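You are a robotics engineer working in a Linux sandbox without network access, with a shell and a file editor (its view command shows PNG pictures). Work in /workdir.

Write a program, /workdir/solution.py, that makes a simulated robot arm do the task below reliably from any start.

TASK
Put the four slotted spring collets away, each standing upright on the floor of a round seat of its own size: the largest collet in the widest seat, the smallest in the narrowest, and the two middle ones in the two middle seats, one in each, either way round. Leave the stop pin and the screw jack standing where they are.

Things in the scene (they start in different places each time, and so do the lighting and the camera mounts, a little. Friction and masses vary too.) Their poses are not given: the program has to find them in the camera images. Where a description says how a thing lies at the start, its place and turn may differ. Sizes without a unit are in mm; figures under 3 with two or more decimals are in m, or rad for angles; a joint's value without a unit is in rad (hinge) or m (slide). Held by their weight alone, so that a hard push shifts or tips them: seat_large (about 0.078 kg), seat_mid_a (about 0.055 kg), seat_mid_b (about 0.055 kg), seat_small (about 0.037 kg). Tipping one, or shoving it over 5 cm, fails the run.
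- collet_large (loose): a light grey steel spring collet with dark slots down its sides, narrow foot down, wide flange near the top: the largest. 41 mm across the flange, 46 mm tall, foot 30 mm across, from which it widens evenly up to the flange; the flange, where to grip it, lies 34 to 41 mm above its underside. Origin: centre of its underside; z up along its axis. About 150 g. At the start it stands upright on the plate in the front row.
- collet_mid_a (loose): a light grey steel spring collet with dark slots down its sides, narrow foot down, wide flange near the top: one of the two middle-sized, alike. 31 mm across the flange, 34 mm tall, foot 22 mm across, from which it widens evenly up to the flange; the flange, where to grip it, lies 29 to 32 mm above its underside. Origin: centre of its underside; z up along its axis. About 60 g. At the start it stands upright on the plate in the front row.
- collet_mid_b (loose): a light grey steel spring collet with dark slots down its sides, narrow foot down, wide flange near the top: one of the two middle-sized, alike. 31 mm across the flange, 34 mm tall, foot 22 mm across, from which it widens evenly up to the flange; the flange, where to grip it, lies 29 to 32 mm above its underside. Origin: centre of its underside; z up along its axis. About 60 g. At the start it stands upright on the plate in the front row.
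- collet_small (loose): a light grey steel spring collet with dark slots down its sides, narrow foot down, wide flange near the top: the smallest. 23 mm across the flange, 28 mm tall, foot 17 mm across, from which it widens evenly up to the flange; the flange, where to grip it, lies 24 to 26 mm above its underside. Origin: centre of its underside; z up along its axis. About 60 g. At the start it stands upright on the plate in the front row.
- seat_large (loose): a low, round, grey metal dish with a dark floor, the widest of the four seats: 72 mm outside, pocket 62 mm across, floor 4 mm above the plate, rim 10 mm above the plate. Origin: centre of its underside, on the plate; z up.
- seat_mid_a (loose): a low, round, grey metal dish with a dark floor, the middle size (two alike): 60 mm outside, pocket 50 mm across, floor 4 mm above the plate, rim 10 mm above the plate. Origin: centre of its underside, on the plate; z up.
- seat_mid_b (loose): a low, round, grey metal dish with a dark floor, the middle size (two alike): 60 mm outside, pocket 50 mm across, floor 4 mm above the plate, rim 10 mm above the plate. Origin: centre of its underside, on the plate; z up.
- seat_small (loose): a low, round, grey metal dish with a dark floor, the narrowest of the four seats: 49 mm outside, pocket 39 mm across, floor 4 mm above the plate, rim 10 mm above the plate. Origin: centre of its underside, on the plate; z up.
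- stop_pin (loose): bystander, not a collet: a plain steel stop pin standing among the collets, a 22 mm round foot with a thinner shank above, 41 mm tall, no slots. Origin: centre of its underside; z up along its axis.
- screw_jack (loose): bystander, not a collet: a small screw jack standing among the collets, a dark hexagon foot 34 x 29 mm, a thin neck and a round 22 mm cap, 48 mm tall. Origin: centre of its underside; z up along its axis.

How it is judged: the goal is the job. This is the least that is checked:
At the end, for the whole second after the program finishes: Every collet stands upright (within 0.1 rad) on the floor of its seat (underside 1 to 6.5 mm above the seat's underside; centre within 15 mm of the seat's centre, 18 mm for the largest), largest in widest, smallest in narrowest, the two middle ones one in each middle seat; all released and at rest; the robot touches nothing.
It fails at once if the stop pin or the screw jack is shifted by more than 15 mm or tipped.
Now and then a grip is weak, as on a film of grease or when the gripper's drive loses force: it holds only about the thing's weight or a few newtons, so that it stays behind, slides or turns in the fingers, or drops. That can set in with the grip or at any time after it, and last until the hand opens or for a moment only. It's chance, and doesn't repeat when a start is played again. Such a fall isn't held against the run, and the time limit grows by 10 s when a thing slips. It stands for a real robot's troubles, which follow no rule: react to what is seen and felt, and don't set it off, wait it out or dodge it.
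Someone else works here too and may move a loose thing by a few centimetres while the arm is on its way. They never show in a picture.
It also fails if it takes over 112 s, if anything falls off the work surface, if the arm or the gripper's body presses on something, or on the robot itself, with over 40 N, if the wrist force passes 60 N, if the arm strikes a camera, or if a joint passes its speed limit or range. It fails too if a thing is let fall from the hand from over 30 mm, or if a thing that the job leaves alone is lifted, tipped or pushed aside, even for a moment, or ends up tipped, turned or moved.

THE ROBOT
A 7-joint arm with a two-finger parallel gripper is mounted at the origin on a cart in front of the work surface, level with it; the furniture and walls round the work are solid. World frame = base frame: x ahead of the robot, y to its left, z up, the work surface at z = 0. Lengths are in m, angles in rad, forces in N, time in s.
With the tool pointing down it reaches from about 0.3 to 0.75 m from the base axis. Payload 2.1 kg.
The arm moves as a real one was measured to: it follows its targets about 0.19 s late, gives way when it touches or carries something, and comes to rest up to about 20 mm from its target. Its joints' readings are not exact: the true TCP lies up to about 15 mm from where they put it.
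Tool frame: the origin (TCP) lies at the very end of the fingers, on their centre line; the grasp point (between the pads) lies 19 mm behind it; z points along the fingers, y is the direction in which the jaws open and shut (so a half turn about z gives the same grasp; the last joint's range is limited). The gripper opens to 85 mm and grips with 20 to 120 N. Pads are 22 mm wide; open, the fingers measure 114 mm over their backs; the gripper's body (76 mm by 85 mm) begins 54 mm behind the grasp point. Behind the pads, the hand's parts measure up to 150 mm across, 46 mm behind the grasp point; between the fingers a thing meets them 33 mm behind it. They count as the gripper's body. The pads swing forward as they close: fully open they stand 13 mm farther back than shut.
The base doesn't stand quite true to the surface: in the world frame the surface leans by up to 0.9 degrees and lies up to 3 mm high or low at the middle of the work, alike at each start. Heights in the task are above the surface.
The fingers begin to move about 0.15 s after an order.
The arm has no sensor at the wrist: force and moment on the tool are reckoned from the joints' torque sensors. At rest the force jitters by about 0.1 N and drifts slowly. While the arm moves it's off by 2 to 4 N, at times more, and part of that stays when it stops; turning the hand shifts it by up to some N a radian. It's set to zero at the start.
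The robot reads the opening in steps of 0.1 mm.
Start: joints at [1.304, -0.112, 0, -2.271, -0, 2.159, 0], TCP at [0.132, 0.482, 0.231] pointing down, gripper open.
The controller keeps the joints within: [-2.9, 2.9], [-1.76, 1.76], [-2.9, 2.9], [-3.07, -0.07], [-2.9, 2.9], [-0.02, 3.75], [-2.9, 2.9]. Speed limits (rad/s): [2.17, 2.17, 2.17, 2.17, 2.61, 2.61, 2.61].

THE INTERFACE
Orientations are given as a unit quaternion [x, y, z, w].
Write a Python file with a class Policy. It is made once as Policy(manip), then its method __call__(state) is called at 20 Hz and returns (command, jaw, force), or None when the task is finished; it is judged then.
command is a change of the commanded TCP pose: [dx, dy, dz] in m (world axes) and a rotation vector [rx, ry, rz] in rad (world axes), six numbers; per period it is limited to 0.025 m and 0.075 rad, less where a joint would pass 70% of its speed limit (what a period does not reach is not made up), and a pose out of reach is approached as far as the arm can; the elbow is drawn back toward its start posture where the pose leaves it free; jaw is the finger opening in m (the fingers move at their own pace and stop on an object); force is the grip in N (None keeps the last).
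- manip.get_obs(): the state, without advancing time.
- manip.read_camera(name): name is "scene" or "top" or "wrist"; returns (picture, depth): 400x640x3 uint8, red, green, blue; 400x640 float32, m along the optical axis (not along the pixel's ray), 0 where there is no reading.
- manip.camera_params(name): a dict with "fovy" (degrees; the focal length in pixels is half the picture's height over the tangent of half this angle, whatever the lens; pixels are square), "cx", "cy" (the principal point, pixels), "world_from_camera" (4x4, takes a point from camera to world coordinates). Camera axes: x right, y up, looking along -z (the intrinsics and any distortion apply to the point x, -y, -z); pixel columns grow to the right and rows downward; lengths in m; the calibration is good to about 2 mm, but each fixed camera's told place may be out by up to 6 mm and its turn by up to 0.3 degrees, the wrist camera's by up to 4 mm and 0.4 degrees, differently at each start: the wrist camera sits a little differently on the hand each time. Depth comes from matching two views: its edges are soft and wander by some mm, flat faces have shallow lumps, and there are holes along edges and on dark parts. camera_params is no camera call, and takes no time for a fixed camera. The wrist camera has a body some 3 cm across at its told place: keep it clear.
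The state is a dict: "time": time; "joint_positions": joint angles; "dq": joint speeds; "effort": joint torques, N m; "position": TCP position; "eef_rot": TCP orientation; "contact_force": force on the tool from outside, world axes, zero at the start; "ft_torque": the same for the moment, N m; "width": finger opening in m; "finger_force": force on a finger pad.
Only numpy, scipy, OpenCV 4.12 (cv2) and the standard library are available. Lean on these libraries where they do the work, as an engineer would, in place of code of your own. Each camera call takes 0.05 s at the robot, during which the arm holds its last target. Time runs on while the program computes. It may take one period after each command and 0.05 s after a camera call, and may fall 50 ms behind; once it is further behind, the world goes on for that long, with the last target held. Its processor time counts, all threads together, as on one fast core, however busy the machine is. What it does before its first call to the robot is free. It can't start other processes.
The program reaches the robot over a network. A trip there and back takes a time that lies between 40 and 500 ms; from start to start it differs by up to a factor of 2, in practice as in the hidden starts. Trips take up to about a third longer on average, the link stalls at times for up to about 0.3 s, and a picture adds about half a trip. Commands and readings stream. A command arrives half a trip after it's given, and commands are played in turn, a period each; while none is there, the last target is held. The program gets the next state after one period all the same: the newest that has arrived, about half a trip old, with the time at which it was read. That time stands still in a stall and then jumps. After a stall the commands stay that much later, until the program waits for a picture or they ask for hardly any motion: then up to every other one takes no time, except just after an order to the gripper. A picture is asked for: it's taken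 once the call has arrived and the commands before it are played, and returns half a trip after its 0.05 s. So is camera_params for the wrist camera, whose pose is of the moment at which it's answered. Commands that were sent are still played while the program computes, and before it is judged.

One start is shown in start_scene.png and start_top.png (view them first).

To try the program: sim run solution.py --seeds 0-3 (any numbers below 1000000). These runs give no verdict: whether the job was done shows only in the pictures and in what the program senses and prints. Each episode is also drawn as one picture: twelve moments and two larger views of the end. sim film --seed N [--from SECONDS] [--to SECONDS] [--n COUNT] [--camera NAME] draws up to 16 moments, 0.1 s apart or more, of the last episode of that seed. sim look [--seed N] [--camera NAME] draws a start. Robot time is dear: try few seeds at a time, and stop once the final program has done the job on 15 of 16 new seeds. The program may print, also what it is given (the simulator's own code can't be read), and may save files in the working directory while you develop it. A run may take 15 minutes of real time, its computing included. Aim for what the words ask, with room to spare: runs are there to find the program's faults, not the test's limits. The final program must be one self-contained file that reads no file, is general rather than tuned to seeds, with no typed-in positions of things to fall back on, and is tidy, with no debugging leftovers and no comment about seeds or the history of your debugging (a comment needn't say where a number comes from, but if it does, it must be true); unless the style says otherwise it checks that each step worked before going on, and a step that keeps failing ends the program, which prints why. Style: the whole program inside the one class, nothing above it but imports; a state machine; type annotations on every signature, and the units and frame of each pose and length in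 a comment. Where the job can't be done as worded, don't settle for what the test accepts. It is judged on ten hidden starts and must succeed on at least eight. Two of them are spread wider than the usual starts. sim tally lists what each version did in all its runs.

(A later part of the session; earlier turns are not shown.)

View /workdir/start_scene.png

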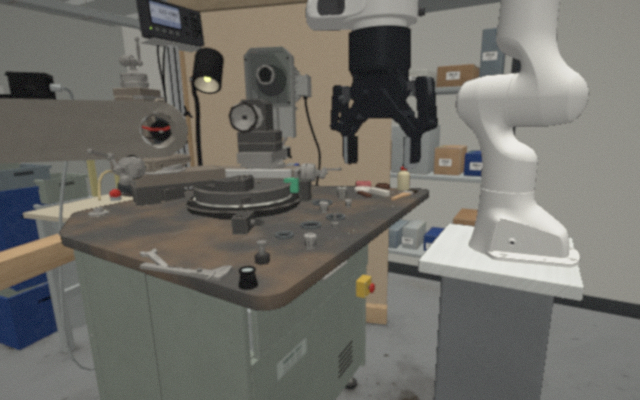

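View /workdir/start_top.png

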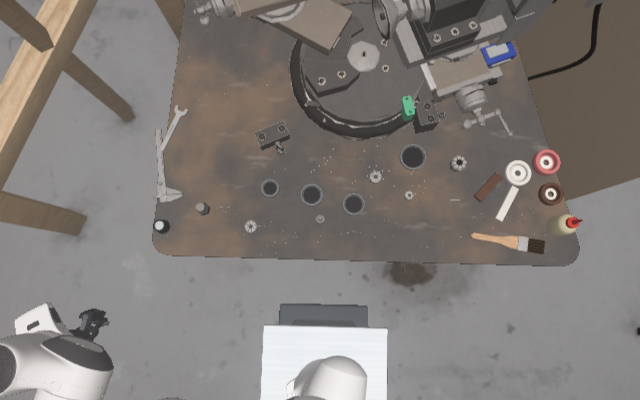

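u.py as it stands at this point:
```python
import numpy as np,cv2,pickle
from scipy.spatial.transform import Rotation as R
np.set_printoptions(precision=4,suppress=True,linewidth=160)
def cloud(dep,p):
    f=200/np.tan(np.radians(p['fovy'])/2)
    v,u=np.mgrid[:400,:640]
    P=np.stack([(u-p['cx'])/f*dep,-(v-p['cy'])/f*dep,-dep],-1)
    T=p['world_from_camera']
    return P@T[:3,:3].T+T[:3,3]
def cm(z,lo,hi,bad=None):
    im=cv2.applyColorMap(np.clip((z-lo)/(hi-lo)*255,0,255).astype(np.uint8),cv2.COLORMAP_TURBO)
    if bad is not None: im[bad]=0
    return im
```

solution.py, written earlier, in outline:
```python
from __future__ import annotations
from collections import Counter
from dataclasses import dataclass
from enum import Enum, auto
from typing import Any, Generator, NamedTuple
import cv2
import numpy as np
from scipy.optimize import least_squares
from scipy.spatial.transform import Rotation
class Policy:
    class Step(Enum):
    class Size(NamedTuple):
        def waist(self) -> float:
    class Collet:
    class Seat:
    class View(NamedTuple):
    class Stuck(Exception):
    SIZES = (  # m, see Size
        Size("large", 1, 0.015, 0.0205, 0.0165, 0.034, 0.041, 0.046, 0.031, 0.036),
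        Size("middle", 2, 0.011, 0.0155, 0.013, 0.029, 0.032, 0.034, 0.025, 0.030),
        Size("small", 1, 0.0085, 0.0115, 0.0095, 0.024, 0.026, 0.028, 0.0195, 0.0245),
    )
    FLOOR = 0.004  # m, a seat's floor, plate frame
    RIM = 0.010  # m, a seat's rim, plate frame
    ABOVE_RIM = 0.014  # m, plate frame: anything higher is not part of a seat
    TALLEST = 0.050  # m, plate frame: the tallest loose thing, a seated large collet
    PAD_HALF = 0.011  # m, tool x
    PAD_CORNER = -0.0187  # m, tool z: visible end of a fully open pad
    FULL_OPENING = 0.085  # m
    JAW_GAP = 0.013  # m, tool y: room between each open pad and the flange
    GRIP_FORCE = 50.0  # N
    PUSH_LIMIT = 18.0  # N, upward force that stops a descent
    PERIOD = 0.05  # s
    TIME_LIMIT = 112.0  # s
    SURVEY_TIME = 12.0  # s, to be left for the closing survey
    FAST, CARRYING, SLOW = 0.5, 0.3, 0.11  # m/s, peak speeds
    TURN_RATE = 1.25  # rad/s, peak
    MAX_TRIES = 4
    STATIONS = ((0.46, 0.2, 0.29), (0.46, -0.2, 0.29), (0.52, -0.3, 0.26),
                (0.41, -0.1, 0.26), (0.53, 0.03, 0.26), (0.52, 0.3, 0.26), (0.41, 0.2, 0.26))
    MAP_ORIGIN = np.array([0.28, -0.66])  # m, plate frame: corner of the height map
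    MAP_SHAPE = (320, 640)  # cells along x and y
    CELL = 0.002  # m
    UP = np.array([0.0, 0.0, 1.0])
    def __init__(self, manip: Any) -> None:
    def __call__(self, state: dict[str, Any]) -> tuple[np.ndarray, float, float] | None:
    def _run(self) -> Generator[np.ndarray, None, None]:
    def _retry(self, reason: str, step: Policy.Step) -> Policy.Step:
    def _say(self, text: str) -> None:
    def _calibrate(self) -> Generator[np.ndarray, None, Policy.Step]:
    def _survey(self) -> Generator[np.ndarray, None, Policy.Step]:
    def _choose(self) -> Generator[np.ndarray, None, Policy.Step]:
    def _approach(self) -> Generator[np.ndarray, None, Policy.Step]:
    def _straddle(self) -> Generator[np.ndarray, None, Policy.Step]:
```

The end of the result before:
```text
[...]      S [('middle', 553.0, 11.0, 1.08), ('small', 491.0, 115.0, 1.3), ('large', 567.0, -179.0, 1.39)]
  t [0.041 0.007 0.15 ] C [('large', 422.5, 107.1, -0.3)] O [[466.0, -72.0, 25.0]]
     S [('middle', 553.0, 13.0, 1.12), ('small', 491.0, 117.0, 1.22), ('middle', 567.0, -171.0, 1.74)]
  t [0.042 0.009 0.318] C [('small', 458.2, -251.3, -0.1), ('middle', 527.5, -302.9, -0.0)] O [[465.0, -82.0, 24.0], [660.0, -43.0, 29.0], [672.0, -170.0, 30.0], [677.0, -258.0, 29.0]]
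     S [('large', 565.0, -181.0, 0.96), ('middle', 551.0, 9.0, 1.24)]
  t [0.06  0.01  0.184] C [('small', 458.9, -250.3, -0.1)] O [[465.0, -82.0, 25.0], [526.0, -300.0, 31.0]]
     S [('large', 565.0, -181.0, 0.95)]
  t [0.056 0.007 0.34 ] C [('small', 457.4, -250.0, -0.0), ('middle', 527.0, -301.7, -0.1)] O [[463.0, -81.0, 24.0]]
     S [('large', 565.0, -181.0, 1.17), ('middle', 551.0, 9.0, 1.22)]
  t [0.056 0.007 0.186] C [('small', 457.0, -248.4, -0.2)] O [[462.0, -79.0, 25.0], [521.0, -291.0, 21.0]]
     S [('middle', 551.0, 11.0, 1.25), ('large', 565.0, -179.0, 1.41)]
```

```bash
cd /workdir; cat > t2.py <<'E'
from u import *
import glob,time
from solution import Policy
class Q(Policy):
    def _as_upright(s,points,grey):
        peak=np.percentile(points[:,2],95); head=points[:,2]>peak-.0065
        o=cv2.convexHull(1000*points[head,:2].astype('f4')); m=cv2.moments(o)
        if m['m00']>100 and .022<peak<.056 and points[:,0].mean()<.62:
            mid=np.array([m['m10'],m['m01']])/m['m00']/1000; r=np.sqrt(m['m00']/np.pi)
            out=np.linalg.norm(points[:,:2]-mid,axis=1)*1000/r
            face=head&(out>.5)&(out<.8); bore=out<.3
            L.append((np.median(points[face,2])*1000,peak*1000,r,cv2.minEnclosingCircle(o)[1]-r,np.median(grey[bore])/np.median(grey[face]),bore.sum(),np.median(grey[face]),*(mid*1000)))
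        return super()._as_upright(points,grey)
L=[];prof={}
for f in sorted(glob.glob('d/v*.pkl'))+['d/e1.pkl']:
    log,pics=pickle.load(open(f,'rb'))
    P=Q(None); (im,dep),p,st=pics[0]; P.state=st; P.rays=P._rays(p); P.mount=np.linalg.inv(P._tcp_in_world())@p['world_from_camera']
    e=P._mount_error(dep); P.mount[:3,3]-=e
    for (im,dep),p,st in pics[1:12]:
        P.state=st;v=P._digest(im,dep);P._find_collets(v)
        for s in P._find_seats(v):
            r=np.linalg.norm(v.points[:,:2]-s.centre,axis=1)-s.size.pocket
            prof.setdefault(st['position'][2]>.2,[]).append([np.mean(v.points[abs(r-k/1000)<.0005,2])*1000 for k in range(-7,12)])
for l in sorted(L): print(np.round(l,2))
for k in prof: print(k,np.median(prof[k],0).round(1))
E
python3 t2.py 2>/dev/null
```

```text
[ 27.23  28.61   6.74   2.6    1.04  12.   151.   520.   108.13]
[  27.3    28.56    8.81    0.64    1.02    4.    162.    571.63 -170.8 ]
[ 27.39  28.61  10.13   0.47   0.72   6.   173.   523.19 121.87]
[ 27.49  28.61   9.19   1.01   0.87   7.   179.5  511.54  53.57]
[ 27.5   28.48   9.32   0.84   0.76  11.   176.   506.    44.78]
[ 27.59  28.91   9.73   1.19   0.68   2.   183.   432.51  70.57]
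[  27.84   28.94    9.02    0.89     nan    0.    195.    436.8  -183.18]
[ 27.84  28.93   9.72   0.95   0.91  13.   179.   430.33  62.67]
[  27.88   28.94    9.83    1.33    0.91   17.    160.    458.9  -250.3 ]
[  27.88   28.68   10.63    0.81    1.01   13.    154.    457.04 -248.45]
[ 27.88  29.05   9.77   1.62    nan   0.   173.   400.63 307.26]
[  27.9    29.      9.66    1.       nan    0.    160.    458.25 -251.33]
[  28.     28.88   10.06    0.7     0.61    2.    158.    457.39 -249.97]
[ 30.05  31.18   6.19   5.1    0.81   5.    85.   606.1  128.4 ]
[ 30.63  34.25  14.49   1.13   1.01 185.   170.   404.19 432.2 ]
[ 30.65  33.67  13.9    1.     1.01  76.   187.   406.66 427.32]
[ 30.67  33.74  13.98   1.03   1.    82.   208.   407.21 428.78]
[ 30.71  34.31  14.8    1.08   1.   302.   170.   403.63 433.22]
[ 30.76  33.41  13.92   1.16   1.    78.   205.   406.49 427.41]
[ 30.77  33.73  14.22   1.18   1.01  81.   198.   406.62 428.13]
[ 30.86  33.9   14.35   1.84   1.01 109.   170.   406.13 429.92]
[ 30.94  33.96  14.27   0.59   1.02  88.   196.   407.46 427.78]
[ 31.16  33.97  13.99   0.84   1.    74.   188.   406.82 430.24]
[ 33.35  34.44   7.1    5.18   1.01  14.   136.   591.53 391.04]
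[ 33.72  34.87  12.95   1.09    nan   0.   179.   473.65 229.99]
[  33.73   34.88   13.58    1.13    0.42    2.    183.    505.34 -271.1 ]
[ 33.76  35.06  13.63   1.05   0.56  12.   170.   466.89  39.2 ]
[  33.77   35.06   13.05    0.78    0.54    1.    177.    413.99 -278.72]
[ 33.79  34.82  13.16   1.04   0.48  17.   168.   517.42 -18.33]
[ 33.84  34.95  13.94   0.68   0.51   1.   184.   436.73 280.91]
[ 33.85  34.97  13.28   0.74   0.9    4.   165.   512.92 -26.74]
[  33.86   34.91   13.96    1.08    0.53   19.    182.    501.97 -281.89]
[ 33.93  35.02  13.25   0.91    nan   0.   159.   397.08 172.91]
[  33.95   34.74   14.54    0.62    1.01    3.    154.    527.47 -301.81]
[  33.96   34.87   14.39    0.84    0.6     3.    154.    527.52 -302.89]
[  33.96   34.76   14.15    1.06    0.98   28.    150.    526.97 -301.66]
[ 33.97  35.07  13.45   0.79    nan   0.   182.   448.94 141.44]
[  34.03   35.11   13.9     0.76    0.61    7.    160.    361.72 -318.55]
[ 34.06  34.99  13.91   1.16   0.55  29.   171.   461.86  32.26]
[  34.1    34.98   13.95    1.51    0.55    8.    163.    531.7  -101.91]
[ 34.13  35.09  13.5    1.16   0.47   1.   176.   495.36 266.28]
[  45.72   46.83   17.94    0.83    0.27   99.    171.    555.88 -226.21]
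[ 45.81  47.12  18.07   1.3    0.34 151.   215.   416.41 126.17]
[ 45.82  46.9   17.97   0.81   0.23 171.   137.   422.29 113.52]
[ 45.88  47.1   18.16   0.74   0.26 136.   223.   466.82  10.52]
[ 45.89  47.1   17.51   1.27   0.34 102.   181.   521.38  30.51]
[ 45.92  46.99  18.53   0.58   0.27 374.   156.   420.63 111.74]
[ 45.92  46.95  17.55   2.05   0.29 708.   156.   422.47 107.08]
[ 45.94  46.94  18.74   0.49   0.26 636.   156.   419.89 113.07]
[ 45.96  47.08  17.7    0.82   0.24 122.   222.   464.34   0.41]
[ 46.01  47.07  17.77   1.79   0.33 457.   163.   422.27 106.62]
[  46.02   47.14   17.73    0.61    0.32  116.    188.    494.66 -214.27]
[ 46.09  47.21  18.01   0.91   0.33 147.   227.   420.06 141.98]
[ 46.1   47.3   17.62   0.86   0.23 104.   160.   523.48  39.89]
[  47.8    49.01    9.33    0.91    1.     37.    154.    428.99 -160.25]
[  47.88   49.11    9.05    0.36    1.01   37.    147.    439.17 -184.21]
[ 48.02  48.68   9.26   0.98   1.01  40.   121.   503.88 199.41]
[ 48.03  48.95   9.63   1.24   1.    38.   150.   446.08 330.9 ]
[ 48.05  48.82   9.99   0.81   1.02  79.   135.   502.07 198.56]
[  48.07   49.26    9.04    0.6     1.     40.    152.    398.41 -237.41]
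[ 48.13  49.1    9.     0.94   1.    31.   137.   467.81 306.26]
[ 48.18  48.7    7.59   3.13   1.03  73.   131.   502.17 196.16]
[ 48.31  49.24   9.46   0.59   1.01  35.   141.   469.68 145.78]
True [4.2 4.2 4.2 4.3 4.6 5.3 6.5 7.6 8.6 9.1 8.9 7.7 5.3 3.3 1.3 0.6 0.3 0.2 0.1]
False [4.2 4.2 4.2 4.3 4.6 5.1 6.2 7.8 9.  9.6 9.5 7.8 5.1 2.8 0.4 0.1 0.1 0.1 0.1]
```

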